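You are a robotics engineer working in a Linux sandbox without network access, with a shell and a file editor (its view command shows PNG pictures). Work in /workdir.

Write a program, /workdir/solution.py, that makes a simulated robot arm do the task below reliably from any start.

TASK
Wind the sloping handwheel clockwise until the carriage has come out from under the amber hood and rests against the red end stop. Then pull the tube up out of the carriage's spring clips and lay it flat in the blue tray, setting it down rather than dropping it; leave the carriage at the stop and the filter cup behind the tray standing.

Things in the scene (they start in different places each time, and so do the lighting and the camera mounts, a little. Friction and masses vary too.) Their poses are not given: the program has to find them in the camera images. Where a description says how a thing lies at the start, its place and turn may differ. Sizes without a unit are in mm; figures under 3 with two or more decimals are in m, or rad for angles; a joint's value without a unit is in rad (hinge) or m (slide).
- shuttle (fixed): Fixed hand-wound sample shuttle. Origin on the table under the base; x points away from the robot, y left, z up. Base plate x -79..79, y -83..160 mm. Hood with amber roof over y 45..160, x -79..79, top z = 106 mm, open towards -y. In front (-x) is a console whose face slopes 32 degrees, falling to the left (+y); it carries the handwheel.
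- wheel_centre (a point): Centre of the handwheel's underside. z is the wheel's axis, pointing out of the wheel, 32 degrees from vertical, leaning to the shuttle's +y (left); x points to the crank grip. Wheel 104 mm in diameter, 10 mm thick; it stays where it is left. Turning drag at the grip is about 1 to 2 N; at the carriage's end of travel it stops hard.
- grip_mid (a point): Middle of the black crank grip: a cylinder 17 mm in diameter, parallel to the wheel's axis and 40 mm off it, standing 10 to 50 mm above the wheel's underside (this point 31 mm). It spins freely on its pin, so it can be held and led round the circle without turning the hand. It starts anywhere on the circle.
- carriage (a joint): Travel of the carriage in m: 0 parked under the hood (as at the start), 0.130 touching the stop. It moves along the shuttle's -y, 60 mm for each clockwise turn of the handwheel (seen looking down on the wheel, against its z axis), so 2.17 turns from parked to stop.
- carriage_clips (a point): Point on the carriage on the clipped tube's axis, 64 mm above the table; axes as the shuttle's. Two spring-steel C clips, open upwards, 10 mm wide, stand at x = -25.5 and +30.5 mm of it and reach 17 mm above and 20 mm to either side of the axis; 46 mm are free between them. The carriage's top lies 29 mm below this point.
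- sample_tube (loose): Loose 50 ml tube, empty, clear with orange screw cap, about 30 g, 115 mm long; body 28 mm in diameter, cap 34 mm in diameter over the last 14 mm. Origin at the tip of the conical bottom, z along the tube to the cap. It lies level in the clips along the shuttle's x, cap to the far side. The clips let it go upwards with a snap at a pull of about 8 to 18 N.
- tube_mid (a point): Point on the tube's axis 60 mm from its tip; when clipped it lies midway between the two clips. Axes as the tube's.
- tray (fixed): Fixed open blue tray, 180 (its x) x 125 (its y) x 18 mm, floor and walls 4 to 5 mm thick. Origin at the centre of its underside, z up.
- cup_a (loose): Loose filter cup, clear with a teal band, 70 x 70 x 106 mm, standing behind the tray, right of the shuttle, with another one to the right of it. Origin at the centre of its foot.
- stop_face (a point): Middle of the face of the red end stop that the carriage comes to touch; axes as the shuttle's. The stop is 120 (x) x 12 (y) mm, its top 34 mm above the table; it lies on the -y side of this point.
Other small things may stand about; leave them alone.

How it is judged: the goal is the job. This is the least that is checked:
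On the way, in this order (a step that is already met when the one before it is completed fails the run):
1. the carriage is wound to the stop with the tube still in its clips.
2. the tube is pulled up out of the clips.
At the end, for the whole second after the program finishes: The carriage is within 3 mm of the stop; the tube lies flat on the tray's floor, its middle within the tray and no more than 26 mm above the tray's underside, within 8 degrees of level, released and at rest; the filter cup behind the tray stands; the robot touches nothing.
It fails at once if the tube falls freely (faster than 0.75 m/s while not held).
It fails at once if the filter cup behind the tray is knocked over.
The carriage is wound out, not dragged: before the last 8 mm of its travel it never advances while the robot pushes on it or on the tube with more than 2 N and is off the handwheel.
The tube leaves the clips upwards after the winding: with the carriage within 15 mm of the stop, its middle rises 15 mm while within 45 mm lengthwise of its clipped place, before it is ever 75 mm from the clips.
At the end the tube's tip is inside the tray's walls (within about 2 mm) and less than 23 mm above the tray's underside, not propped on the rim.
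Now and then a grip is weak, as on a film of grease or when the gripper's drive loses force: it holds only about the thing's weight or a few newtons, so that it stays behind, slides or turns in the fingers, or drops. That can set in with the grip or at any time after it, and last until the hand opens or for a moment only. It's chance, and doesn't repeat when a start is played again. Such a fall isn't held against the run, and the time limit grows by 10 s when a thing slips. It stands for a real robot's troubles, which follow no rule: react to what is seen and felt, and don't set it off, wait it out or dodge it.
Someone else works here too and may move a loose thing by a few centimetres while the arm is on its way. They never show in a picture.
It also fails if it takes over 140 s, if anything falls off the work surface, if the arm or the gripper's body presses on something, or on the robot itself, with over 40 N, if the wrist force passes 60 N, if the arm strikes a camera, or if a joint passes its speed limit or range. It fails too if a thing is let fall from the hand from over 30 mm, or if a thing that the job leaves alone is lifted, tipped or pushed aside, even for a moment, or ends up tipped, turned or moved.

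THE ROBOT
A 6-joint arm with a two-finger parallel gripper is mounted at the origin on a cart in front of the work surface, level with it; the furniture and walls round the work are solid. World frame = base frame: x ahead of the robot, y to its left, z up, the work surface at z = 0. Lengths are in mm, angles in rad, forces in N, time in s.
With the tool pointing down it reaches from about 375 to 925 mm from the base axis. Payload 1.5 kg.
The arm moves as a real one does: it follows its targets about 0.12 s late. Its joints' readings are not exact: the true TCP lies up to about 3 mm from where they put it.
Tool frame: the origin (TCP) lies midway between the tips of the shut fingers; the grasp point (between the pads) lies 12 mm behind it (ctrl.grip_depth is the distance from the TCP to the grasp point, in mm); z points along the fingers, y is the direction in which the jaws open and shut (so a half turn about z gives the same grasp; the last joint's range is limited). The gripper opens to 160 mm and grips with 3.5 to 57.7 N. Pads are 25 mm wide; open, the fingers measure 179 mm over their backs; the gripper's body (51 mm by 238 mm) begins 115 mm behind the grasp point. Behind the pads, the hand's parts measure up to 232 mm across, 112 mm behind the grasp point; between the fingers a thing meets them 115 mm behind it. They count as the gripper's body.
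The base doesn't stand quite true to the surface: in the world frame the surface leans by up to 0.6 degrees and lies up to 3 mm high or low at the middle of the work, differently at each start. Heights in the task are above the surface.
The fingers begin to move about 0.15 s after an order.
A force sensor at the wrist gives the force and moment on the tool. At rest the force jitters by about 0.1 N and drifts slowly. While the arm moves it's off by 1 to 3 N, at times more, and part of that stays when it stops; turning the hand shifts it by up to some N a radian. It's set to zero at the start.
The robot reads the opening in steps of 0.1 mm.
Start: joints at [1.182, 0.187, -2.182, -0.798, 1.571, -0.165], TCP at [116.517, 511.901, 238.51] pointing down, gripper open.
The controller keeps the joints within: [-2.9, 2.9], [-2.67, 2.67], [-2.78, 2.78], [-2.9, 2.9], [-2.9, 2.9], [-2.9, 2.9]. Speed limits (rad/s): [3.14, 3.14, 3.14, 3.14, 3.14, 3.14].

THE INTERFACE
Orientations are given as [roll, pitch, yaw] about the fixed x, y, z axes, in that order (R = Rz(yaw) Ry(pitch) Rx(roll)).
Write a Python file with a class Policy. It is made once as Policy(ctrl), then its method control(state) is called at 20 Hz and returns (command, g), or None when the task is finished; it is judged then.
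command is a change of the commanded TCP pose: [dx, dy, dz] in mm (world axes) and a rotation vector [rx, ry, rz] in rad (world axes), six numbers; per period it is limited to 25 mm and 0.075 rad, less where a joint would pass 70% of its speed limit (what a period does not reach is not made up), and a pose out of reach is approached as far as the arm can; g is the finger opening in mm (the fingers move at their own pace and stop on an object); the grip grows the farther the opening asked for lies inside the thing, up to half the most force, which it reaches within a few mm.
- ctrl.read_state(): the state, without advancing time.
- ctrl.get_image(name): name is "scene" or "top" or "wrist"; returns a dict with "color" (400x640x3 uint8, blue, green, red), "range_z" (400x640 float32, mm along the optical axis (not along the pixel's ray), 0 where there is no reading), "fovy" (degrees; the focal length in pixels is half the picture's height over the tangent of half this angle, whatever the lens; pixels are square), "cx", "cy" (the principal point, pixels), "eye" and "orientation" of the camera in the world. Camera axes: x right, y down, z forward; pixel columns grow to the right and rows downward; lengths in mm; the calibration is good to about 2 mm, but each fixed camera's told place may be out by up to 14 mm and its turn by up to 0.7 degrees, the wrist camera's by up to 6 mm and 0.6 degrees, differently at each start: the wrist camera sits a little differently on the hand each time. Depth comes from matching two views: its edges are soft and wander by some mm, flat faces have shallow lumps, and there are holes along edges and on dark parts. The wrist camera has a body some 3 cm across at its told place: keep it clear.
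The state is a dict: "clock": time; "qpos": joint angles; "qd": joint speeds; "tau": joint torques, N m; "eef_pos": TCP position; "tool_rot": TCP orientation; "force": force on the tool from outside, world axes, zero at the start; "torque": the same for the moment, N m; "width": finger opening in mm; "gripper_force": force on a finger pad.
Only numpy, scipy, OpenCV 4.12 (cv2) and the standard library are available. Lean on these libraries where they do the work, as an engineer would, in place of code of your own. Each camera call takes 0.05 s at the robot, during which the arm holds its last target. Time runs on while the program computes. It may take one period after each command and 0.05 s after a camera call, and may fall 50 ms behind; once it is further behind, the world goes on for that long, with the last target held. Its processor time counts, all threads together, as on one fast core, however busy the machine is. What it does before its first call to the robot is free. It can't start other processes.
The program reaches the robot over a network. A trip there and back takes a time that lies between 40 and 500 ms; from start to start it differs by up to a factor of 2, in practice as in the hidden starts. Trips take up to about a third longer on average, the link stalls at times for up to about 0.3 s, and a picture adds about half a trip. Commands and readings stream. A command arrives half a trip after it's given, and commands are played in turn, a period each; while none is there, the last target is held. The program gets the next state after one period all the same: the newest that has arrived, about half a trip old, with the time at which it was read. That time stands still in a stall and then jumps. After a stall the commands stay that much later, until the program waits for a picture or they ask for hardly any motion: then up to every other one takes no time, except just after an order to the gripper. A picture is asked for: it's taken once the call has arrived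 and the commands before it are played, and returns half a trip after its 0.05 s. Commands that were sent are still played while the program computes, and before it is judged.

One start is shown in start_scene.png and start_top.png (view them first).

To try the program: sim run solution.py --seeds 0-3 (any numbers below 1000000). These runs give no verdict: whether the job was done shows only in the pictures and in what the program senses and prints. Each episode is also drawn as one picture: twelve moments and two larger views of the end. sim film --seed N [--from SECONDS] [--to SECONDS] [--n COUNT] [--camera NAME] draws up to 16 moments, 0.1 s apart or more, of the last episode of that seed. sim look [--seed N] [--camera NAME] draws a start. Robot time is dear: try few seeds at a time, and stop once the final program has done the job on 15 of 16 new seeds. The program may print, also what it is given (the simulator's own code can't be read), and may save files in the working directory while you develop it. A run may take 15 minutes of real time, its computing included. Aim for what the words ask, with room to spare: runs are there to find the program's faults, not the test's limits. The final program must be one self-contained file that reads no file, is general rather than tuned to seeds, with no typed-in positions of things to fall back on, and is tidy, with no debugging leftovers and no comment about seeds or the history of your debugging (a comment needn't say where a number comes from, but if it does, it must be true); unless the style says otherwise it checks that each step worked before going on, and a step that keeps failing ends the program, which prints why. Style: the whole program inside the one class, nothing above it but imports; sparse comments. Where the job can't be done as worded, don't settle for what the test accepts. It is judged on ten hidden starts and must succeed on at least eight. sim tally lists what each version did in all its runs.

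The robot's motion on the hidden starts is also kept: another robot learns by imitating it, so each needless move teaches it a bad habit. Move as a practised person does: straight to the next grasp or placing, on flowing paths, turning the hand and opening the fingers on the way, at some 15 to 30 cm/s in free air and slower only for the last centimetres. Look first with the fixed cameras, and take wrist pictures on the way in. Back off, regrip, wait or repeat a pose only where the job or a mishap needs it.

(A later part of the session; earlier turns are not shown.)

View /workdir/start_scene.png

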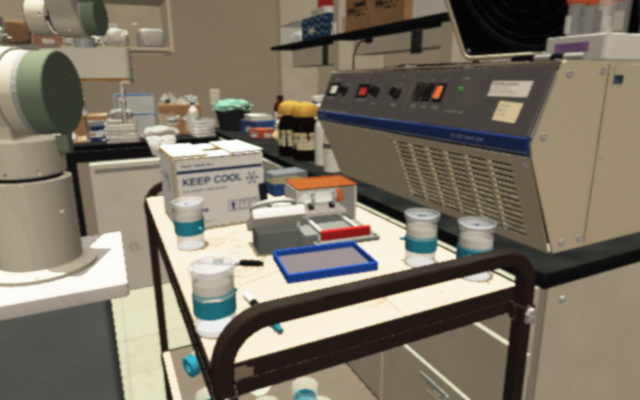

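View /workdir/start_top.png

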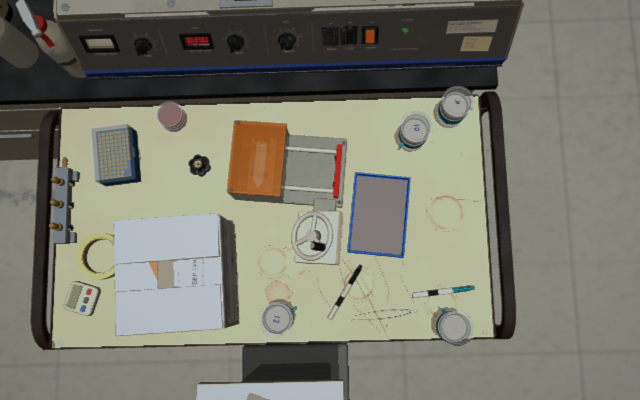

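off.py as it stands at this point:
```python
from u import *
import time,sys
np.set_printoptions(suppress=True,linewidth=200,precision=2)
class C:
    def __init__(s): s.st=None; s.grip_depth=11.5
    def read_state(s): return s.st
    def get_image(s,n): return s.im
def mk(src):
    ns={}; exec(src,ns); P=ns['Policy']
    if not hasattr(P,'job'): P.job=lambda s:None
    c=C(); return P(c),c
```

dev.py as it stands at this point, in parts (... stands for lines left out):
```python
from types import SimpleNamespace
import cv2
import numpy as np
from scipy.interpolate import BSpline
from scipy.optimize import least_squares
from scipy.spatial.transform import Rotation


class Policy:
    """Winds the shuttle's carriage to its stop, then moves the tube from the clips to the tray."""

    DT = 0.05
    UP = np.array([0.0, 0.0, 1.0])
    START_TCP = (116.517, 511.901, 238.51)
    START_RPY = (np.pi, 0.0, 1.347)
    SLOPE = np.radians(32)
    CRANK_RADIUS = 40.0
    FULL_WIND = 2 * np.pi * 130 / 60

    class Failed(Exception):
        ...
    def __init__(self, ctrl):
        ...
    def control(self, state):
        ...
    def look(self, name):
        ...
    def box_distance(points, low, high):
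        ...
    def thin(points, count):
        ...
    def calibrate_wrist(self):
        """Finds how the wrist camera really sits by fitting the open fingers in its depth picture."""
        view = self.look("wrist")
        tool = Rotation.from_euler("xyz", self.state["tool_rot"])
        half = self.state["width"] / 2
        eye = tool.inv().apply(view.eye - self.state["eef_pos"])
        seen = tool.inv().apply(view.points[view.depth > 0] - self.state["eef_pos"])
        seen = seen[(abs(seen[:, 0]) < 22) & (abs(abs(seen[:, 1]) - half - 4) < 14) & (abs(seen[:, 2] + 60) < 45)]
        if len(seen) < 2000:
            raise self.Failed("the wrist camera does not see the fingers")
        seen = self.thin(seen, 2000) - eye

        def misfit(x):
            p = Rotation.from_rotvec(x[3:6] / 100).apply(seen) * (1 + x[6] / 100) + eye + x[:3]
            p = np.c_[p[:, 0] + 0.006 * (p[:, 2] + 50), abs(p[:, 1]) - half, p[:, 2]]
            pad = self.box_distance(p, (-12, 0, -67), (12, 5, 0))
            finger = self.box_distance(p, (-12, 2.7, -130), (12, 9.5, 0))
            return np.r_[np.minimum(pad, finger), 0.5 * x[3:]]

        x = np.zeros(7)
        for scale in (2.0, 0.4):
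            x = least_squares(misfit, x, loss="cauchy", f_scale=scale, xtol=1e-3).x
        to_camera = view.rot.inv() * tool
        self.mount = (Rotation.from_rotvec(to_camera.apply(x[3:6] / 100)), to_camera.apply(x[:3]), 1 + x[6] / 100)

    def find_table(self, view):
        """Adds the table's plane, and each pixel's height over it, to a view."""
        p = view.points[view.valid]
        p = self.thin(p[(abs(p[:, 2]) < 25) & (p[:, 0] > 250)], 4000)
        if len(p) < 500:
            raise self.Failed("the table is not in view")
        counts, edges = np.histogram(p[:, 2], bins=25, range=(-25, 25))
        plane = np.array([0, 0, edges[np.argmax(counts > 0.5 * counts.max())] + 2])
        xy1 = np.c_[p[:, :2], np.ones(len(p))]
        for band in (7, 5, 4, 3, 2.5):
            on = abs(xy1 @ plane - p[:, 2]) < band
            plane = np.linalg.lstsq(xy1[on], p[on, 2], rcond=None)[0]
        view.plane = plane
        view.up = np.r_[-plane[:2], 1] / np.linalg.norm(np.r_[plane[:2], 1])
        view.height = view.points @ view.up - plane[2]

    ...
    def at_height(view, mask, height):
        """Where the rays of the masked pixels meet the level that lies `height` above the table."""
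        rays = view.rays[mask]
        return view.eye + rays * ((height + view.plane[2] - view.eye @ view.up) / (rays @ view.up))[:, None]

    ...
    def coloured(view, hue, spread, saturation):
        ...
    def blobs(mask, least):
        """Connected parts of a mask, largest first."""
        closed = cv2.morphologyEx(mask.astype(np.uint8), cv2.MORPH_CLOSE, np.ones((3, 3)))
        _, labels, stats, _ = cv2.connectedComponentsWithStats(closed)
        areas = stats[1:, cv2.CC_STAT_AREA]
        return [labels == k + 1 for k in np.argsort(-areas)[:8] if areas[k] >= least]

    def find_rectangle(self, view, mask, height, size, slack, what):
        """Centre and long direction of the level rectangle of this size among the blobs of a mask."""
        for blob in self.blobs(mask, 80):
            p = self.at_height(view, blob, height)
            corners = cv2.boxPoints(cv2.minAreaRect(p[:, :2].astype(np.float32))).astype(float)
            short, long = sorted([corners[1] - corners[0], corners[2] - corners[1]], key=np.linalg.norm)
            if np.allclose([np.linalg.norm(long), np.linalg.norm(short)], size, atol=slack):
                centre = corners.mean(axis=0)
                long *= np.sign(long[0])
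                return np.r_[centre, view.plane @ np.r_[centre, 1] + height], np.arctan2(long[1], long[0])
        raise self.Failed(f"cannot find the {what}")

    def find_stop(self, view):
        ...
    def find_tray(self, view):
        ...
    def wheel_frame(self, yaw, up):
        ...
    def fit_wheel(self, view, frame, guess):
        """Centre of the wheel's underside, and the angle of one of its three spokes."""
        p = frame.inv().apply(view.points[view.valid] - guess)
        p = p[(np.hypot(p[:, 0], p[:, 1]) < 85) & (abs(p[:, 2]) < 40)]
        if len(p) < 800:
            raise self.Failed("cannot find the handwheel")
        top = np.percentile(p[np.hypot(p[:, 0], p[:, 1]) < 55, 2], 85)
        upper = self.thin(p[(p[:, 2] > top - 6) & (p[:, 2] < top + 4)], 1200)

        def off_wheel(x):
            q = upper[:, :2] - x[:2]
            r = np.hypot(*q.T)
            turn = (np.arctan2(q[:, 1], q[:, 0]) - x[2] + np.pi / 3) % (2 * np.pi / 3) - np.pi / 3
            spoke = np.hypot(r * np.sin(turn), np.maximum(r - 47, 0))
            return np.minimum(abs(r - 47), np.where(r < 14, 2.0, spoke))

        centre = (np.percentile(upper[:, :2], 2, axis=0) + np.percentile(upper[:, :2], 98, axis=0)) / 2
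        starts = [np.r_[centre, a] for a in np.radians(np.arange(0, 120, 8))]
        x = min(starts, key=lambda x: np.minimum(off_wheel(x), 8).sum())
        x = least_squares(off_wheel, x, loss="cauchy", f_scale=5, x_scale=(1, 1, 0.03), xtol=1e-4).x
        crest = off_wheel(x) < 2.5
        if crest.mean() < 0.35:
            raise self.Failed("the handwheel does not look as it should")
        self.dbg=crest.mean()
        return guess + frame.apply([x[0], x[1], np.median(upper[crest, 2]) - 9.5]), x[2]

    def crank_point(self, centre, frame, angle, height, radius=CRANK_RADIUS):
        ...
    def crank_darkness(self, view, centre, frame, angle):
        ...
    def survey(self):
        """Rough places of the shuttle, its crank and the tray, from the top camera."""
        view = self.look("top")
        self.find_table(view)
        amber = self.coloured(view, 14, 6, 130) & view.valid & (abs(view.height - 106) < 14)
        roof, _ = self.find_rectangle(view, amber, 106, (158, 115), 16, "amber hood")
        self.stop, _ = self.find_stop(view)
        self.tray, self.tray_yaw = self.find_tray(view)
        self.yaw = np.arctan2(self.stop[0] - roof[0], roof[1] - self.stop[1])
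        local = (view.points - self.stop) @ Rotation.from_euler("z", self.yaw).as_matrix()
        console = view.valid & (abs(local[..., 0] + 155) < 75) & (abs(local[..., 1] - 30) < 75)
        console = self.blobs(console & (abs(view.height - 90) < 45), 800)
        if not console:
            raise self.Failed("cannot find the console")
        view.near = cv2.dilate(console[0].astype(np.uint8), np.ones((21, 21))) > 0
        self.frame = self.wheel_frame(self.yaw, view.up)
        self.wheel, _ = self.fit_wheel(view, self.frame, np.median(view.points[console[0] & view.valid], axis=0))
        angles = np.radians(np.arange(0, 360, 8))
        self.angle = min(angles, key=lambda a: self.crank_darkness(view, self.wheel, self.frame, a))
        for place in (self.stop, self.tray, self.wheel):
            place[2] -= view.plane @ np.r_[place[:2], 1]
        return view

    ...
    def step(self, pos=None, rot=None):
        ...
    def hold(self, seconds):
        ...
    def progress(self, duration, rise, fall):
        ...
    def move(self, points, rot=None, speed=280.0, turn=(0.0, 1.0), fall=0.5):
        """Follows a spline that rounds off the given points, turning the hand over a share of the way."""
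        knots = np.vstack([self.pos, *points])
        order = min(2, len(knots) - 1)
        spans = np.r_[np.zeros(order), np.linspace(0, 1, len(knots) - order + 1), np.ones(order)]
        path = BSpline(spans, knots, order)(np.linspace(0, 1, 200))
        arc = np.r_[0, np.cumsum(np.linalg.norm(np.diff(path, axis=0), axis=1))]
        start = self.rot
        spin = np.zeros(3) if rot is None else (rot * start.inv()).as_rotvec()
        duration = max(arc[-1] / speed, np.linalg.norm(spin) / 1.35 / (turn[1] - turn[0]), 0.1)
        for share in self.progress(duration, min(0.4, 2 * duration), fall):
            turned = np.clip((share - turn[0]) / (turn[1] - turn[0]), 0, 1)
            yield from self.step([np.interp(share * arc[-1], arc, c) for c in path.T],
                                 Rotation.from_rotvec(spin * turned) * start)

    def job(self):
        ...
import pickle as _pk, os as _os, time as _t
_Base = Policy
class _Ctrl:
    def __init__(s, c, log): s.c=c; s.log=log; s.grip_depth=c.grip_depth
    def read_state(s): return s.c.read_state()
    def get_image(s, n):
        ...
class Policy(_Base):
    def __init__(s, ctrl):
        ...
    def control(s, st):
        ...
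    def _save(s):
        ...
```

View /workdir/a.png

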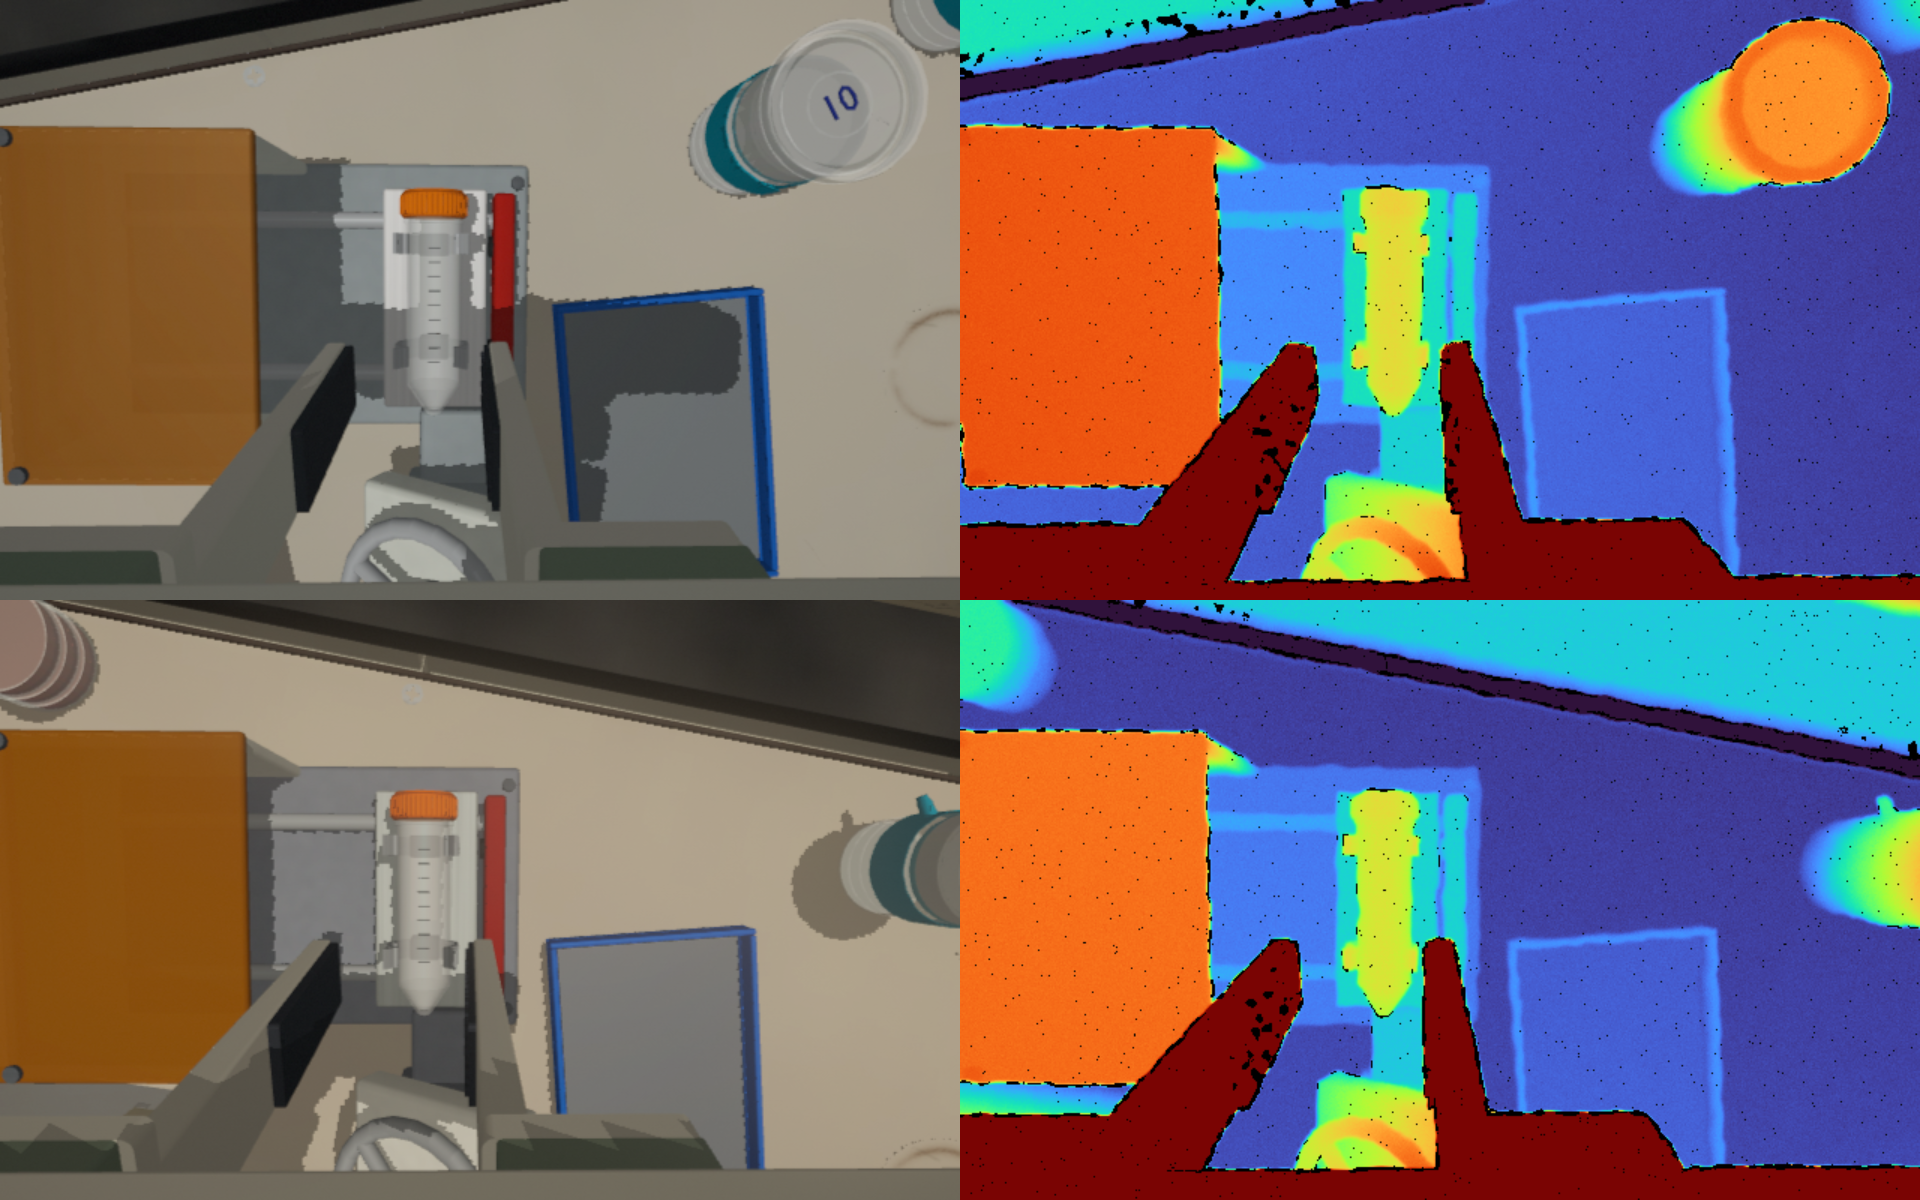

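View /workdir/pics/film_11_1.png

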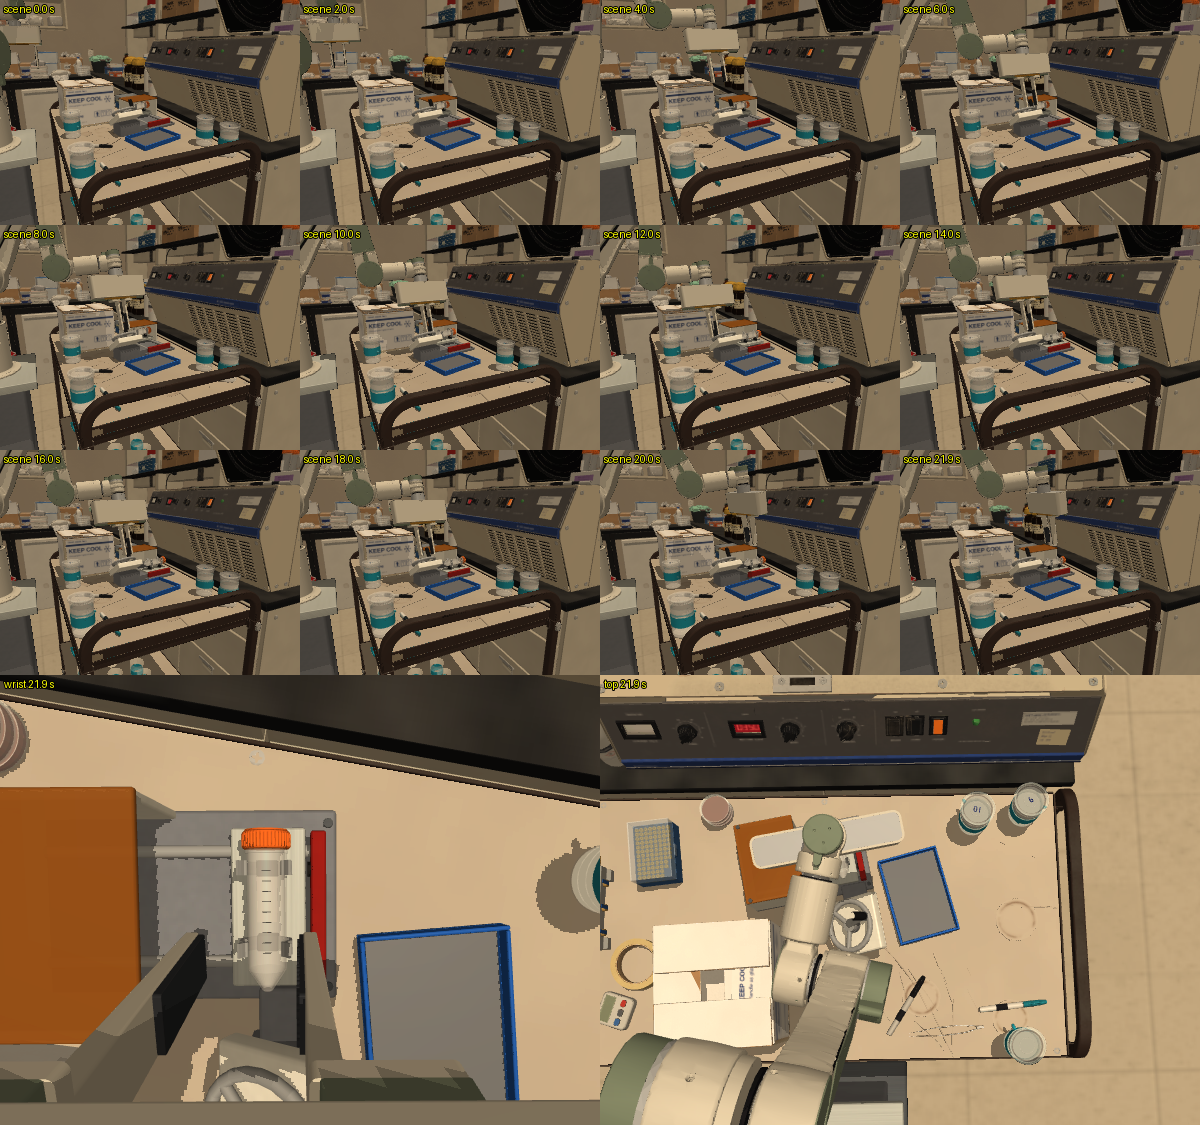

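```bash
cd /workdir; cat > solution.py <<'E'
from itertools import product
from types import SimpleNamespace

import cv2
import numpy as np
from scipy.interpolate import BSpline
from scipy.optimize import least_squares
from scipy.spatial.transform import Rotation


class Policy:
    """Winds the shuttle's carriage to its stop, then moves the tube from the clips to the tray.

    The job is a generator that yields one command per period. Readings lag the commands by more
    than half a second, so paths are planned from pictures and only watched while they run.
    """

    DT = 0.05
    FEEDBACK_TIME = 0.85
    TRIES = 5
    UP = np.array([0.0, 0.0, 1.0])
    START_TCP = (116.517, 511.901, 238.51)
    START_RPY = (np.pi, 0.0, 1.347)
    SLOPE = np.radians(32)
    CRANK_RADIUS = 40.0
    CRANK_HOLD = 34.0
    WIND_PER_MM = 2 * np.pi / 60
    TRAVEL = 130.0
    TUBE_BITE = 8.0
    TUBE_LEAN = 8.0  # degrees towards the robot, which keeps the wrist camera off the furniture behind
    TUBE_FROM_STOP = 36.0
    OPEN = 46.0

    class Failed(Exception):
        pass

    def __init__(self, ctrl):
        self.ctrl = ctrl
        self.state = ctrl.read_state()
        self.pos = np.array(self.START_TCP)
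        self.rot = Rotation.from_euler("xyz", self.START_RPY)
        self.opening = 160.0
        self.mount = None
        self.script = self.job()

    def control(self, state):
        self.state = state
        try:
            return next(self.script, None)
        except self.Failed as why:
            print("Stopped:", why)
            return None

    # The job

    def job(self):
        self.survey()
        self.calibrate_wrist()
        yield from self.travel_to_wheel()
        view = yield from self.wind_out()
        tube = self.find_tube(view)
        if tube is None:
            raise self.Failed("the tube is not on the carriage")
        for _ in range(self.TRIES):
            placed = (yield from self.fetch(tube, view)) and (yield from self.set_down())
            tube, view = yield from self.find_tube_again(placed)
            if self.lies_in_tray(tube):
                print("Done: the tube lies in the tray.")
                return
            print("The tube is not in the tray yet; taking it again.")
        raise self.Failed("could not get the tube into the tray")

    def travel_to_wheel(self):
        goal = self.wheel_lookout()
        bow = (self.pos + goal) / 2
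        bow[:2] *= 450 / np.linalg.norm(bow[:2])
        points = np.array([bow, goal + 0.3 * (bow - goal)])
        points[:, 2] = max(self.pos[2], goal[2] + 40, self.highest_between(bow, goal, 70) + 55)
        self.opening = self.OPEN
        yield from self.move([*points, goal], self.crank_hand())

    def wind_out(self):
        """Returns the wrist view that shows the carriage at the stop."""
        self.end_angle = None
        for _ in range(self.TRIES):
            self.locate_crank(self.look("wrist"))
            if (yield from self.turn_crank()):
                goal = self.clips() + self.shuttle.apply([-14, 8, 85])
                points = [self.pos - self.rot.apply([0, 0, 75]), goal + self.shuttle.apply([-40, 0, 45]), goal]
                yield from self.move(points, self.tube_hand(self.shuttle.apply([1, 0, 0])), turn=(0.12, 1))
                view = self.look("wrist")
                gap = self.carriage_gap(view)
                if gap < 2:
                    return view
                self.angle = self.end_angle + gap * self.WIND_PER_MM
            print("The carriage is not at the stop yet; taking the crank again.")
            goal = self.wheel_lookout()
            yield from self.move([np.r_[self.pos[:2], goal[2]], goal], self.crank_hand(), turn=(0.2, 1))
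        raise self.Failed("could not wind the carriage to the stop")

    def turn_crank(self):
        """Takes the crank, winds it to the end and lets go. False if it was lost on the way."""
        hand = self.crank_hand()
        hub = self.wheel + hand.apply([0, 0, self.ctrl.grip_depth])
        start = self.crank_point(hub, self.angle, self.CRANK_HOLD)
        yield from self.move([start - hand.apply([0, 0, 55]), start], hand, speed=180)
        self.opening = 10.0
        yield from self.hold(0.3)
        asked, drag = self.angle, []

        def lost():
            if self.state["width"] < 13.5 or np.linalg.norm(self.state["force"]) > 32:
                return True
            x, y, _ = self.frame.inv().apply(self.state["eef_pos"] - hub)
            if self.state["width"] < 20:
                self.angle += self.wrap(np.arctan2(y, x) - self.angle)
                drag.append(self.frame.apply([-np.sin(self.angle), np.cos(self.angle), 0]) @ self.state["force"])
            return False

        def at_stop():
            return (not lost() and self.angle < self.end_angle + np.radians(10)
                    and len(drag) > 3 and min(drag[-3:]) > 4.5)

        def wind_to(target, rise, fall):
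            nonlocal asked
            first = asked
            for share in self.progress(abs(target - first) / 2.8, rise, fall, lost):
                asked = first + share * (target - first)
                yield from self.step(self.crank_point(hub, asked, self.CRANK_HOLD))

        for past in np.radians([4, 8, 12]):
            yield from wind_to(self.end_angle - past, 0.4, 0.7)
            yield from self.hold(self.FEEDBACK_TIME, lambda: lost() or at_stop())
            if lost() or at_stop():
                break
        held = not lost()
        self.opening = self.OPEN
        for share in self.progress(0, 0.25, 0.25):
            yield from self.step(self.crank_point(hub, asked + held * share * np.radians(3), self.CRANK_HOLD))
        return held

    def fetch(self, tube, view):
        """Takes the tube and carries it over the tray. False if it was lost on the way."""
        clipped = np.linalg.norm(tube.mid - self.clips()) < 40 and abs(tube.height - 64) < 5
        grasp, hand, self.opening = self.plan_grasp(tube, view, clipped)
        above = grasp - hand.apply([0, 0, 50 if clipped else 90])
        yield from self.move([above, grasp], hand, speed=180, turn=(0, 1 if clipped else 0.6))
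        self.opening = 21.0
        yield from self.hold(0.3)

        mid, axis = self.tray_spot(tube.axis)
        lay = self.tube_hand(axis * np.sign(axis[0]), roll=5)
        lay = Rotation.align_vectors([axis], [(lay * hand.inv()).apply(tube.axis)])[0] * lay
        goal = mid + (lay * hand.inv()).apply(grasp - tube.mid) + 50 * self.UP
        if clipped:
            aside = self.shuttle.apply([0, -100, 52])
            points = [grasp + 22 * self.UP, grasp + 55 * self.UP, grasp + aside, goal + 20 * self.UP, goal]
        else:
            level = max(grasp[2] + 60, goal[2], self.highest_between(grasp, goal, 75) + 35)
            points = [np.r_[grasp[:2], level], np.r_[grasp[:2], level + 20], np.r_[goal[:2], level + 20], goal]
        yield from self.move(points, lay, speed=200, turn=(0.3, 1), rise=0.9, guard=self.tube_lost)
        return not self.tube_lost()

    def set_down(self):
        """Lowers the tube until the tray's floor is felt. False if it was lost before that."""
        view = self.look("wrist")
        self.refine_tray(view)
        tube = self.find_tube(view)
        if self.tube_lost() or tube is None or np.linalg.norm(tube.mid - view.tcp) > 60:
            return False
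        unloaded = self.state["force"][2]
        mid, axis = self.tray_spot(tube.axis)
        twist = Rotation.align_vectors([axis], [tube.axis])[0].as_rotvec()
        twist = Rotation.from_rotvec(twist * min(1, np.radians(10) / max(np.linalg.norm(twist), 1e-6)))
        hand = twist * view.tool
        along = (view.tcp - tube.mid) @ tube.axis
        to_tcp = twist.apply(view.tcp - tube.mid - along * tube.axis)
        goal = mid + along * axis + to_tcp - 1.5 * self.UP

        # A tube that has turned in the fingers is stood on its low end and swung flat about it.
        slant = twist.apply(tube.axis)
        low_end = 55 if slant[2] < 0 else -50
        swing = Rotation.align_vectors([slant], [axis])[0].as_rotvec()
        if np.linalg.norm(swing) > np.radians(8):
            arm = (along - low_end) * axis
            arc = [goal - arm + Rotation.from_rotvec(k * swing).apply(arm) for k in np.linspace(1, 0, 6)]
            yield from self.move([arc[0] + 3 * self.UP], hand, speed=80, guard=self.tube_lost)
            yield from self.move(arc[1:], speed=40, guard=self.tube_lost)
        else:
            yield from self.move([goal + 20 * self.UP, goal], hand, speed=80, fall=1.0, guard=self.tube_lost)

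        def landed():
            return self.state["force"][2] - unloaded > 2 and self.state["eef_pos"][2] < goal[2] + 12

        for _ in range(5):
            yield from self.hold(self.FEEDBACK_TIME, lambda: landed() or self.tube_lost())
            if self.tube_lost():
                return False
            if landed():
                self.opening = 40.0
                yield from self.move([self.pos + 1.2 * self.UP], rise=0.2, fall=0.2)
                return True
            yield from self.move([self.pos - 1.5 * self.UP], rise=0.1, fall=0.1)
        raise self.Failed("the tray's floor was not felt")

    def find_tube_again(self, placed):
        """Backs off and looks for the tube, farther around if need be, until it is seen at rest."""
        left_at = np.array(self.state["eef_pos"])
        if placed:
            yield from self.move([self.pos - self.rot.apply([0, 0, 85])], speed=200)
            view = self.look("wrist")
            tube = self.find_tube(view)
            if tube is not None and np.linalg.norm((tube.mid - left_at)[:2]) < 8:
                return tube, view
        self.opening = 70.0
        hand = self.tube_hand(self.shuttle.apply([1, 0, 0]))
        for offset in ([-20, 0], [-150, 0], [-60, -170], [-60, 150]):
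            goal = left_at + np.r_[offset, 0]
            goal[:2] *= np.clip(np.linalg.norm(goal[:2]), 400, 660) / np.linalg.norm(goal[:2])
            goal[2] = max(170, self.highest_between(self.pos, goal, 70) + 45)
            yield from self.move([np.r_[self.pos[:2], goal[2]], goal], hand, turn=(0.3, 1))
            before = self.find_tube(self.look("wrist"))
            for _ in range(10 if before is not None else 0):
                view = self.look("wrist")
                tube = self.find_tube(view)
                if tube is None:
                    break
                if np.linalg.norm(tube.mid - before.mid) < 1.5:
                    return tube, view
                before = tube
        raise self.Failed("the tube is lost from sight")

    def tube_lost(self):
        return self.state["width"] < 24.5

    # Geometry

    @staticmethod
    def wrap(angle, period=2 * np.pi):
        return (angle + period / 2) % period - period / 2

    @staticmethod
    def thin(points, count):
        return points[::max(1, len(points) // count)]

    @staticmethod
    def box_distance(points, low, high):
        outside = np.maximum(np.subtract(low, points), np.subtract(points, high))
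        return np.linalg.norm(np.maximum(outside, 0), axis=-1) + np.minimum(outside.max(axis=-1), 0)

    @staticmethod
    def tube_distance(along, radial):
        """Distance to the tube's skin, for places given from its middle."""
        skin = np.interp(along, [-60, -43, 40.9, 41], [3, 14, 14, 17])
        beyond = np.maximum(abs(along + 2.5) - 57.5, 0)
        return np.where(beyond > 0, np.hypot(beyond, np.maximum(radial - skin, 0)), radial - skin)

    def off_tube(self, points, mid, axis):
        return self.tube_distance((points - mid) @ axis, np.linalg.norm(np.cross(points - mid, axis), axis=1))

    def set_shuttle(self, yaw, up):
        self.shuttle = Rotation.align_vectors([up], [self.UP])[0] * Rotation.from_euler("z", yaw)
        self.frame = self.shuttle * Rotation.from_euler("x", -self.SLOPE)

    def crank_point(self, hub, angle, height):
        return hub + self.frame.apply([self.CRANK_RADIUS * np.cos(angle), self.CRANK_RADIUS * np.sin(angle), height])

    def crank_hand(self):
        """The grip lies in the pads' plane at any lean; a small one keeps the gripper's body high."""
        return self.shuttle * Rotation.from_euler("XZX", [-8, 90, 180], degrees=True)

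    def wheel_lookout(self):
        x, y, _ = self.shuttle.inv().apply(self.crank_point(0, self.angle, 0))
        return self.wheel + self.shuttle.apply([0.5 * x, 5 + 0.3 * y, 112])

    def tube_hand(self, direction, lean=TUBE_LEAN, roll=0):
        yaw, rise = np.arctan2(direction[1], direction[0]), np.arcsin(direction[2])
        return Rotation.from_euler("ZYXYX", [0] * 3) if False else (
            Rotation.from_euler("ZYX", [yaw, -rise, np.radians(roll)])
            * Rotation.from_euler("YX", [-lean, 180], degrees=True))

    def clips(self):
        """The place midway between the clips, with the carriage at the stop."""
        return self.stop + self.shuttle.apply([2.5, self.TUBE_FROM_STOP, 30])

    def tray_spot(self, axis):
        """Middle and axis of the tube at rest in the tray, on the side away from the handwheel."""
        tray = Rotation.from_euler("z", self.tray_yaw)
        length, across = tray.apply([[1, 0, 0], [0, 1, 0]])
        side = np.sign((self.tray - self.wheel) @ across)
        axis = np.copysign(1, axis @ length) * length + 0.035 * self.UP
        return self.tray + 16 * side * across + 5 * length + 15.5 * self.UP, axis / np.linalg.norm(axis)

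    def lies_in_tray(self, tube):
        ends = tube.mid + np.outer([-60, 55], tube.axis) - self.tray
        ends = Rotation.from_euler("z", -self.tray_yaw).apply(ends)
        return (abs(ends[:, :2]) < (87, 59)).all() and abs(tube.axis[2]) < 0.1 and ends[:, 2].mean() < 19.5

    def highest_between(self, a, b, reach):
        way, p = (b - a)[:2], self.scene[:, :2] - a[:2]
        nearest = np.outer(np.clip(p @ way / max(way @ way, 1), 0, 1), way)
        heights = np.sort(self.scene[np.linalg.norm(p - nearest, axis=1) < reach, 2])
        return heights[-5] if len(heights) > 5 else 0.0

    def plan_grasp(self, tube, view, clipped):
        """TCP, orientation and opening of the plainest grasp that keeps the hand off other things."""
        direction = tube.axis * np.copysign(1, tube.axis[:2] @ tube.mid[:2])
        if clipped:
            hand = self.tube_hand(direction)
            centre = tube.mid + (self.clips() - tube.mid) @ tube.axis * tube.axis
            return centre + hand.apply([0, 0, self.TUBE_BITE]), hand, self.OPEN
        smooth = cv2.morphologyEx(view.depth, cv2.MORPH_GRADIENT, np.ones((3, 3))) < 10
        things = view.points[view.valid & smooth]
        things = things[self.off_tube(things, tube.mid, tube.axis) > 3]
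        close = np.linalg.norm(things - tube.mid, axis=1) < 70
        things = np.vstack([self.thin(things[close], 2500), self.thin(things[~close & (things[:, 2] > 50)], 1000),
                            self.thin(self.scene[self.scene[:, 2] > 160], 1500)])
        options = product((0, 12, -12, 24, -24), (self.TUBE_LEAN, 20, -8), (0, 12, -12, 25, -25), (self.OPEN, 35))
        best = (np.inf,)
        for shift, lean, roll, opening in sorted(
                options, key=lambda o: abs(o[0]) + abs(o[1] - self.TUBE_LEAN) + abs(o[2]) - o[3]):
            hand = self.tube_hand(direction, lean, roll)
            grasp = tube.mid + shift * tube.axis + hand.apply([0, 0, self.TUBE_BITE - abs(roll) / 8])
            x, y, z = ((things - grasp) @ hand.as_matrix()).T
            fingers = (abs(x) < 14.5) & (abs(y) > 13) & (abs(y) < opening / 2 + 11.5) & (z < 0.5)
            body = (abs(x) < 32) & (abs(y) < 125) & (z < -117)
            camera = (abs(x - 72) < 28) & (abs(y - 20) < 28) & (z < -170)
            hits = np.count_nonzero(fingers | body | camera)
            if hits < best[0]:
                best = (hits, grasp, hand, opening)
            if hits <= 1:
                break
        if best[0] > 25:
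            raise self.Failed("the tube lies where the fingers cannot get round it")
        return best[1:]

    # Vision

    def look(self, name):
        image = self.ctrl.get_image(name)
        self.state = self.ctrl.read_state()
        view = SimpleNamespace(
            eye=np.array(image["eye"], float), rot=Rotation.from_euler("xyz", image["orientation"]),
            depth=image["range_z"], hsv=cv2.cvtColor(image["color"], cv2.COLOR_BGR2HSV))
        mount = self.mount if name == "wrist" else None
        if mount:
            view.tool = view.rot * mount.told_rot.inv()
            view.tcp = view.eye - view.tool.apply(mount.told_eye)
            view.eye, view.rot = view.tcp + view.tool.apply(mount.eye), view.tool * mount.rot
            view.depth = (view.depth * mount.scale).astype(np.float32)
        rows, cols = view.depth.shape
        focal = rows / 2 / np.tan(np.radians(image["fovy"]) / 2)
        u, v = np.meshgrid(np.arange(cols) - image["cx"], np.arange(rows) - image["cy"])
        view.rays = np.dstack([u / focal, v / focal, np.ones_like(u)]) @ view.rot.as_matrix().T
        view.points = view.eye + view.rays * view.depth[..., None]
        view.valid = view.depth > 0
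        if mount:
            x, y, z = np.moveaxis((view.points - view.tcp) @ view.tool.as_matrix(), 2, 0)
            fingers = (abs(x) < 15) & (abs(abs(y) - self.state["width"] / 2 - 5) < 7) & (z < 3)
            hand = view.valid & (fingers | (z < -100))
            view.valid &= cv2.dilate(hand.astype(np.uint8), np.ones((9, 9))) == 0
        return view

    def calibrate_wrist(self):
        """Finds how the wrist camera really sits by fitting the open fingers in its depth picture."""
        view = self.look("wrist")
        to_tool = Rotation.from_euler("xyz", self.state["tool_rot"]).inv()
        half = self.state["width"] / 2
        eye, rot = to_tool.apply(view.eye - self.state["eef_pos"]), to_tool * view.rot
        seen = to_tool.apply(view.points[view.valid] - self.state["eef_pos"])
        seen = seen[(abs(seen[:, 0]) < 22) & (abs(abs(seen[:, 1]) - half - 4) < 14) & (abs(seen[:, 2] + 60) < 45)]
        if len(seen) < 2000:
            raise self.Failed("the wrist camera does not see the fingers")
        seen = self.thin(seen, 1500) - eye

        def misfit(x):
            p = Rotation.from_rotvec(x[3:6] / 100).apply(seen) * (1 + x[6] / 100) + eye + x[:3]
            p = np.c_[p[:, 0] + 0.006 * (p[:, 2] + 50), abs(p[:, 1]) - half, p[:, 2]]
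            pad = self.box_distance(p, (-12, 0, -67), (12, 5, 0))
            finger = self.box_distance(p, (-12, 2.7, -130), (12, 9.5, 0))
            return np.r_[np.minimum(pad, finger), 0.5 * x[3:]]

        x = np.zeros(7)
        for scale in (2.0, 0.4):
            x = least_squares(misfit, x, loss="cauchy", f_scale=scale, xtol=1e-3).x
        self.mount = SimpleNamespace(told_eye=eye, told_rot=rot, eye=eye + x[:3],
                                     rot=Rotation.from_rotvec(x[3:6] / 100) * rot, scale=1 + x[6] / 100)

    def find_table(self, view):
        """Adds the table's plane, and each pixel's height over it, to a view."""
        p = view.points[view.valid]
        p = self.thin(p[(abs(p[:, 2]) < 25) & (p[:, 0] > 250)], 4000)
        if len(p) < 500:
            raise self.Failed("the table is not in view")
        counts, edges = np.histogram(p[:, 2], bins=25, range=(-25, 25))
        plane = np.array([0, 0, edges[np.argmax(counts > 0.5 * counts.max())] + 2])
        xy1 = np.c_[p[:, :2], np.ones(len(p))]
        for band in (7, 5, 4, 3, 2.5):
            on = abs(xy1 @ plane - p[:, 2]) < band
            plane = np.linalg.lstsq(xy1[on], p[on, 2], rcond=None)[0]
        view.plane = plane
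        view.up = np.r_[-plane[:2], 1] / np.linalg.norm(np.r_[plane[:2], 1])
        view.height = view.points @ view.up - plane[2]

    @staticmethod
    def at_height(view, mask, height):
        """Where the rays of the masked pixels meet the level that lies `height` above the table."""
        rays = view.rays[mask]
        return view.eye + rays * ((height + view.plane[2] - view.eye @ view.up) / (rays @ view.up))[:, None]

    @staticmethod
    def coloured(view, hue, spread, saturation):
        off = abs((view.hsv[..., 0].astype(int) - hue + 90) % 180 - 90)
        return view.valid & (off <= spread) & (view.hsv[..., 1] >= saturation) & (view.hsv[..., 2] > 25)

    @staticmethod
    def blobs(mask, least):
        """Connected parts of a mask, largest first."""
        closed = cv2.morphologyEx(mask.astype(np.uint8), cv2.MORPH_CLOSE, np.ones((3, 3)))
        _, labels, stats, _ = cv2.connectedComponentsWithStats(closed)
        areas = stats[1:, cv2.CC_STAT_AREA]
        return [labels == k + 1 for k in np.argsort(-areas)[:6] if areas[k] >= least]

    def find_rectangle(self, view, mask, height, size, what):
        """Centre and long direction of the level rectangle of this size among the blobs of a mask."""
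        for blob in self.blobs(mask, 80):
            p = self.at_height(view, blob, height)
            corners = cv2.boxPoints(cv2.minAreaRect(p[:, :2].astype(np.float32))).astype(float)
            short, long = sorted([corners[1] - corners[0], corners[2] - corners[1]], key=np.linalg.norm)
            if np.allclose([np.linalg.norm(long), np.linalg.norm(short)], size, atol=16):
                centre = corners.mean(axis=0)
                yaw = self.wrap(np.arctan2(long[1], long[0]), np.pi)
                return np.r_[centre, view.plane @ np.r_[centre, 1] + height], yaw
        raise self.Failed(f"cannot find the {what}")

    def red(self, view):
        return self.coloured(view, 1, 5, 140) & (abs(view.height - 28) < 25)

    def blue(self, view):
        return self.coloured(view, 110, 10, 110) & (abs(view.height - 10) < 20)

    def survey(self):
        """Rough places of the shuttle, its crank and the tray, from the top camera."""
        view = self.look("top")
        self.find_table(view)
        amber = self.coloured(view, 14, 6, 120) & (abs(view.height - 106) < 14)
        roof, _ = self.find_rectangle(view, amber, 106, (158, 115), "amber hood")
        self.stop, _ = self.find_rectangle(view, self.red(view), 34, (120, 16), "red stop")
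        self.tray, self.tray_yaw = self.find_rectangle(view, self.blue(view), 16, (180, 125), "blue tray")
        self.set_shuttle(np.arctan2(self.stop[0] - roof[0], roof[1] - self.stop[1]), view.up)
        local = (view.points - self.stop) @ self.shuttle.as_matrix()
        in_front = view.valid & (abs(local[..., 0] + 155) < 80) & (abs(local[..., 1] - 30) < 80)
        console = self.blobs(in_front & (abs(view.height - 90) < 45), 800)
        if not console:
            raise self.Failed("cannot find the console")
        self.wheel, _ = self.fit_wheel(view, np.median(view.points[console[0] & view.valid], axis=0))

        around = cv2.dilate(console[0].astype(np.uint8), np.ones((21, 21))) > 0
        sight = view.rays[around] / np.linalg.norm(view.rays[around], axis=1)[:, None]

        def brightness(angle):
            miss = np.cross(sight, self.crank_point(self.wheel, angle, 28) - view.eye)
            return view.hsv[around][np.linalg.norm(miss, axis=1) < 8, 2].mean()

        self.angle = min(np.radians(np.arange(0, 360, 8)), key=brightness)
        for place in (self.stop, self.wheel):
            place[2] -= view.plane @ np.r_[place[:2], 1]
        self.tray[2] = 4.5
        standing = view.valid & (view.height > 25) & (view.points[..., 0] > 250)
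        self.scene = np.c_[view.points[standing][:, :2], view.height[standing]]

    def fit_wheel(self, view, guess):
        """Centre of the wheel's underside, and the angle of one of its three spokes."""
        p = self.frame.inv().apply(view.points[view.valid] - guess)
        p = p[(np.hypot(p[:, 0], p[:, 1]) < 85) & (abs(p[:, 2]) < 40)]
        if len(p) < 800:
            raise self.Failed("cannot find the handwheel")
        top = np.percentile(p[np.hypot(p[:, 0], p[:, 1]) < 55, 2], 85)
        upper = self.thin(p[(p[:, 2] > top - 6) & (p[:, 2] < top + 4)], 1200)

        def off_wheel(x):
            q = upper[:, :2] - x[:2]
            r = np.hypot(*q.T)
            turn = self.wrap(np.arctan2(q[:, 1], q[:, 0]) - x[2], 2 * np.pi / 3)
            spoke = np.hypot(r * np.sin(turn), np.maximum(r - 47, 0))
            return np.minimum(abs(r - 47), np.where(r < 14, 2.0, spoke))

        centres = (np.percentile(upper[:, :2], [2, 98], axis=0).mean(axis=0), np.zeros(2))
        starts = [np.r_[c, a] for c in centres for a in np.radians(np.arange(0, 120, 8))]
        x = min(starts, key=lambda x: np.minimum(off_wheel(x), 8).sum())
        x = least_squares(off_wheel, x, loss="cauchy", f_scale=5, x_scale=(1, 1, 0.03), xtol=1e-4).x
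        crest = off_wheel(x) < 2.5
        if crest.mean() < 0.35:
            raise self.Failed("the handwheel does not look as it should")
        return guess + self.frame.apply([x[0], x[1], np.median(upper[crest, 2]) - 9.7]), x[2]

    def locate_crank(self, view):
        """Measures the wheel and its crank closely; the first time also the stop and the end of travel."""
        first = self.end_angle is None
        guess = self.wheel
        if first:
            self.find_table(view)
            stop, yaw = self.find_rectangle(view, self.red(view), 34, (120, 18), "red stop")
            self.set_shuttle(yaw, view.up)
            guess = self.wheel + stop - self.stop
            # Its front face shows too, so go by the far edge of its top.
            across = self.shuttle.inv().apply(self.at_height(view, self.blobs(self.red(view), 80)[0], 34) - stop)
            self.stop = stop + self.shuttle.apply([0, np.percentile(across[:, 1], 1) + 6, 0])
        wheel, spoke = self.fit_wheel(view, guess)
        spokes = self.angle + self.wrap(spoke + np.arange(3) * 2 * np.pi / 3 - self.angle)
        p = self.frame.inv().apply(view.points[view.valid] - wheel)
        p = p[abs(p[:, 2] - 35) < 18, :2]
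        proud = [np.sum(np.linalg.norm(p - self.CRANK_RADIUS * np.array([np.cos(a), np.sin(a)]), axis=1) < 12)
                 for a in spokes]
        self.angle = spokes[np.argmax(proud - 20 * abs(spokes - self.angle))]
        if first:
            self.end_angle = self.angle - self.TRAVEL * self.WIND_PER_MM
            self.tray += wheel - self.wheel - 3 * self.UP
            self.scene += wheel - self.wheel
        self.wheel = wheel

    def carriage_gap(self, view):
        """The travel that is left, from how far the clipped tube lies from the stop."""
        tube = self.find_tube(view)
        if tube is None:
            raise self.Failed("the tube has not come out from under the hood")
        stop = self.at_height(view, self.red(view) & (view.height > 30), 34)
        stop = self.shuttle.inv().apply(stop[np.linalg.norm(stop - self.stop, axis=1) < 65] - tube.mid)
        if len(stop) < 50:
            raise self.Failed("cannot see the red stop")
        return -np.percentile(stop[:, 1], [2, 98]).mean() - self.TUBE_FROM_STOP

    def find_tube(self, view):
        """The tube's middle and its axis towards the cap, or None."""
        if hasattr(view, "tube"):
            return view.tube
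        self.find_table(view)
        local = (view.points - self.stop) @ self.shuttle.as_matrix()
        roof = (abs(local[..., 0]) < 86) & (local[..., 1] > 108) & (abs(view.height - 104) < 7)
        orange = self.coloured(view, 12, 7, 160) & ~roof & (view.height < 170)
        orange = cv2.morphologyEx(orange.astype(np.uint8), cv2.MORPH_OPEN, np.ones((3, 3))) > 0
        raised = view.points[view.valid & (view.height > 9)]
        fits = [self.fit_tube(view, view.points[blob & orange], raised) for blob in self.blobs(orange, 60)[:3]]
        view.tube = max((fit for fit in fits if fit), key=lambda fit: fit.support, default=None)
        return view.tube

    def fit_tube(self, view, cap, raised):
        centre = np.median(cap, axis=0)
        cap = cap[np.linalg.norm(cap - centre, axis=1) < 28]
        centre += 13 * (centre - view.eye) / np.linalg.norm(centre - view.eye)
        p = self.thin(raised[np.linalg.norm(raised - centre, axis=1) < 115], 2500)
        if len(cap) < 40 or len(p) < 200:
            return None

        def direction(yaw, rise):
            return np.array([np.cos(yaw) * np.cos(rise), np.sin(yaw) * np.cos(rise), np.sin(rise)])

        angles = np.radians(list(product(range(0, 360, 9), range(-72, 73, 9)))).T
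        q = (self.thin(p, 600) - centre).astype(np.float32)
        along = q @ direction(*angles).astype(np.float32)
        off = np.sqrt(np.maximum((q ** 2).sum(axis=1)[:, None] - along ** 2, 0)) - 14
        beside = (along < -10) & (along > -95)
        x = np.r_[0, 0, 0, angles[:, np.argmax(np.sum(beside * (1 * (abs(off) < 4) - 2 * (off < -6)), axis=0))]]

        def pose(x):
            axis = direction(*x[3:])
            return centre + x[:3] - 48 * axis, axis

        for band in (7, 4, 2.5):
            on = p[abs(self.off_tube(p, *pose(x))) < band]
            if len(on) < 40:
                return None

            def misfit(x):
                mid, axis = pose(x)
                cap_middle = np.percentile((cap - mid) @ axis, [10, 90]).mean()
                return np.r_[self.off_tube(on, mid, axis), np.full(50, cap_middle - 48)]

            x = least_squares(misfit, x, loss="soft_l1", f_scale=0.7, x_scale=(1, 1, 1, 0.02, 0.02), max_nfev=8).x
        mid, axis = pose(x)
        on = p[abs(self.off_tube(p, mid, axis)) < 1.5]
        covered = np.count_nonzero(np.histogram((on - mid) @ axis, bins=10, range=(-45, 55))[0] > 2)
        if covered < 5 or np.median(abs(self.off_tube(cap, mid, axis))) > 3:
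            return None
        return SimpleNamespace(mid=mid, axis=axis, height=mid @ view.up - view.plane[2], support=len(on) * covered)

    def refine_tray(self, view):
        """Fits the tray's walls where they show, and measures the height of its floor."""
        self.find_table(view)
        walls = view.points[self.blue(view) & (view.height > 12)] - self.tray
        walls = self.thin(walls[np.linalg.norm(walls, axis=1) < 130], 600)
        if len(walls) < 100:
            raise self.Failed("cannot see the tray")

        def misfit(x):
            p = Rotation.from_euler("z", -self.tray_yaw - x[2] / 100).apply(walls - np.r_[x[:2], 0])
            return np.r_[self.box_distance(p[:, :2], (-87.5, -60), (87.5, 60)), 0.3 * x]

        x = least_squares(misfit, np.zeros(3), loss="soft_l1", f_scale=2, xtol=1e-3).x
        self.tray[:2] += x[:2]
        self.tray_yaw += x[2] / 100
        p = Rotation.from_euler("z", -self.tray_yaw).apply(view.points[view.valid & (view.height < 9)] - self.tray)
        self.tray[2] += np.median(p[(abs(p[:, :2]) < (75, 50)).all(axis=1), 2])

    # Motion

    def step(self, pos=None, rot=None):
        pos = self.pos if pos is None else np.array(pos, float)
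        rot = self.rot if rot is None else rot
        command = np.r_[pos - self.pos, (rot * self.rot.inv()).as_rotvec()]
        self.pos, self.rot = pos, rot
        yield command, float(self.opening)

    def hold(self, seconds, until=None):
        for _ in range(round(seconds / self.DT)):
            if until and until():
                return
            yield from self.step()

    def progress(self, duration, rise, fall, guard=None):
        """Shares of a way, one per period, starting and ending smoothly; brakes early if the guard trips."""
        count = int(np.ceil((duration + (rise + fall) / 2) / self.DT))
        t = (np.arange(count) + 0.5) * self.DT
        speeds = np.sin(np.pi / 2 * np.clip(np.minimum(t / rise, (count * self.DT - t) / fall), 0, 1)) ** 2
        share, brake = 0.0, 1.0
        for speed in speeds / speeds.sum():
            if brake < 1 or (guard and guard()):
                brake -= 0.25
            if brake <= 0:
                return
            share += speed * brake
            yield share

    def move(self, points, rot=None, speed=280.0, turn=(0.0, 1.0), rise=0.4, fall=0.5, guard=None):
        """Follows a spline that rounds off the given points, turning the hand over a share of the way."""
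        knots = np.vstack([self.pos, *points])
        order = min(2, len(knots) - 1)
        spans = np.r_[np.zeros(order), np.linspace(0, 1, len(knots) - order + 1), np.ones(order)]
        path = BSpline(spans, knots, order)(np.linspace(0, 1, 200))
        arc = np.r_[0, np.cumsum(np.linalg.norm(np.diff(path, axis=0), axis=1))]
        start = self.rot
        spin = np.zeros(3) if rot is None else (rot * start.inv()).as_rotvec()
        duration = max(arc[-1] / speed, np.linalg.norm(spin) / 1.3 / (turn[1] - turn[0]))
        for share in self.progress(duration, rise, fall, guard):
            turned = np.clip((share - turn[0]) / (turn[1] - turn[0]), 0, 1)
            yield from self.step([np.interp(share * arc[-1], arc, c) for c in path.T],
                                 Rotation.from_rotvec(spin * turned) * start)
E
python3 - <<'E'
s=open('/workdir/solution.py').read()
s=s.replace('''        return Rotation.from_euler("ZYXYX", [0] * 3) if False else (
            Rotation.from_euler("ZYX", [yaw, -rise, np.radians(roll)])
            * Rotation.from_euler("YX", [-lean, 180], degrees=True))
''','''        along = Rotation.from_euler("ZYX", [yaw, -rise, np.radians(roll)])
        return along * Rotation.from_euler("YX", [-lean, 180], degrees=True)
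''')
open('/workdir/solution.py','w').write(s)
E
cat > g.py <<'E'
from off import *
src=open('solution.py').read()
for n in ['r91881','r90368']:
    g=L(n); c=C(); ns={}; exec(src,ns); c.st=g['ims'][0][3]; p=ns['Policy'](c)
    def at(k): _,c.im,_,c.st=g['ims'][k]
    at(0); p.survey(); at(1); p.calibrate_wrist(); p.end_angle=None; at(2); v=p.look('wrist'); p.locate_crank(v)
    print('box top',np.percentile(v.height[v.valid&(v.height>150)&(v.points[...,0]<520)],[50,99]), p.highest_between(np.array([300,300,0.]),p.wheel,70))
    print(np.degrees(p.angle),p.shuttle.inv().apply(p.stop-p.wheel),p.tray,p.tray_yaw)
    at(3); t=time.process_time(); v=p.look('wrist'); t1=time.process_time(); tb=p.find_tube(v); print(t1-t,time.process_time()-t1)
    print(tb, p.shuttle.inv().apply(tb.mid-p.stop),p.shuttle.inv().apply(tb.axis)*57.3,p.carriage_gap(v))
    p.refine_tray(v); print(p.tray,p.tray_yaw, p.tray@v.up-v.plane[2])
    m=p.coloured(v,12,12,100)&(v.height<90)&(v.height>66); print(np.percentile(v.hsv[m],[5,50,95],0))
    print(p.tube_hand([1,0,0],roll=5).apply([0,0,-1]))
E
OMP_NUM_THREADS=1 OPENBLAS_NUM_THREADS=1 python3 g.py
```

```text
box top [184.5  190.88] 202.85062598360113
244.3838203430066 [151.81 -37.83 -49.38] [ 497.9  -210.      6.39] -0.10825932993234688
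0.06037108299999994 0.11415090099999992
namespace(mid=array([617.91, -87.56,  64.84]), axis=array([ 0.98, -0.18,  0.  ]), height=np.float64(63.723831241396795), support=np.int64(4440)) [ 5.5  37.44 30.38] [57.3   0.42  0.6 ] 1.5081990482689775
[ 502.76 -208.61    5.57] -0.09297717759594727 5.615202924522606
[[ 12.  126.1  77. ]
 [ 14.  237.  179. ]
 [ 15.  243.9 199. ]]
[-0.14 -0.09  0.99]
box top [189.48 191.46] 199.58764956455087
343.6589616456143 [153.41 -37.8  -49.45] [ 562.01 -195.94    3.31] 0.2551437525338447
0.0256359129999999 0.11549642599999999
namespace(mid=array([649.33, -35.83,  60.79]), axis=array([ 0.98,  0.18, -0.01]), height=np.float64(63.843548426870406), support=np.int64(3860)) [ 3.88 37.96 30.23] [57.3  -0.35  0.28] 1.8502181658558499
[ 563.24 -195.31    2.68] 0.26154373221606186 5.367580508877083
[[ 10.   150.15  96.  ]
 [ 12.   196.   187.  ]
 [ 15.   214.85 202.  ]]
[-0.14 -0.09  0.99]
```

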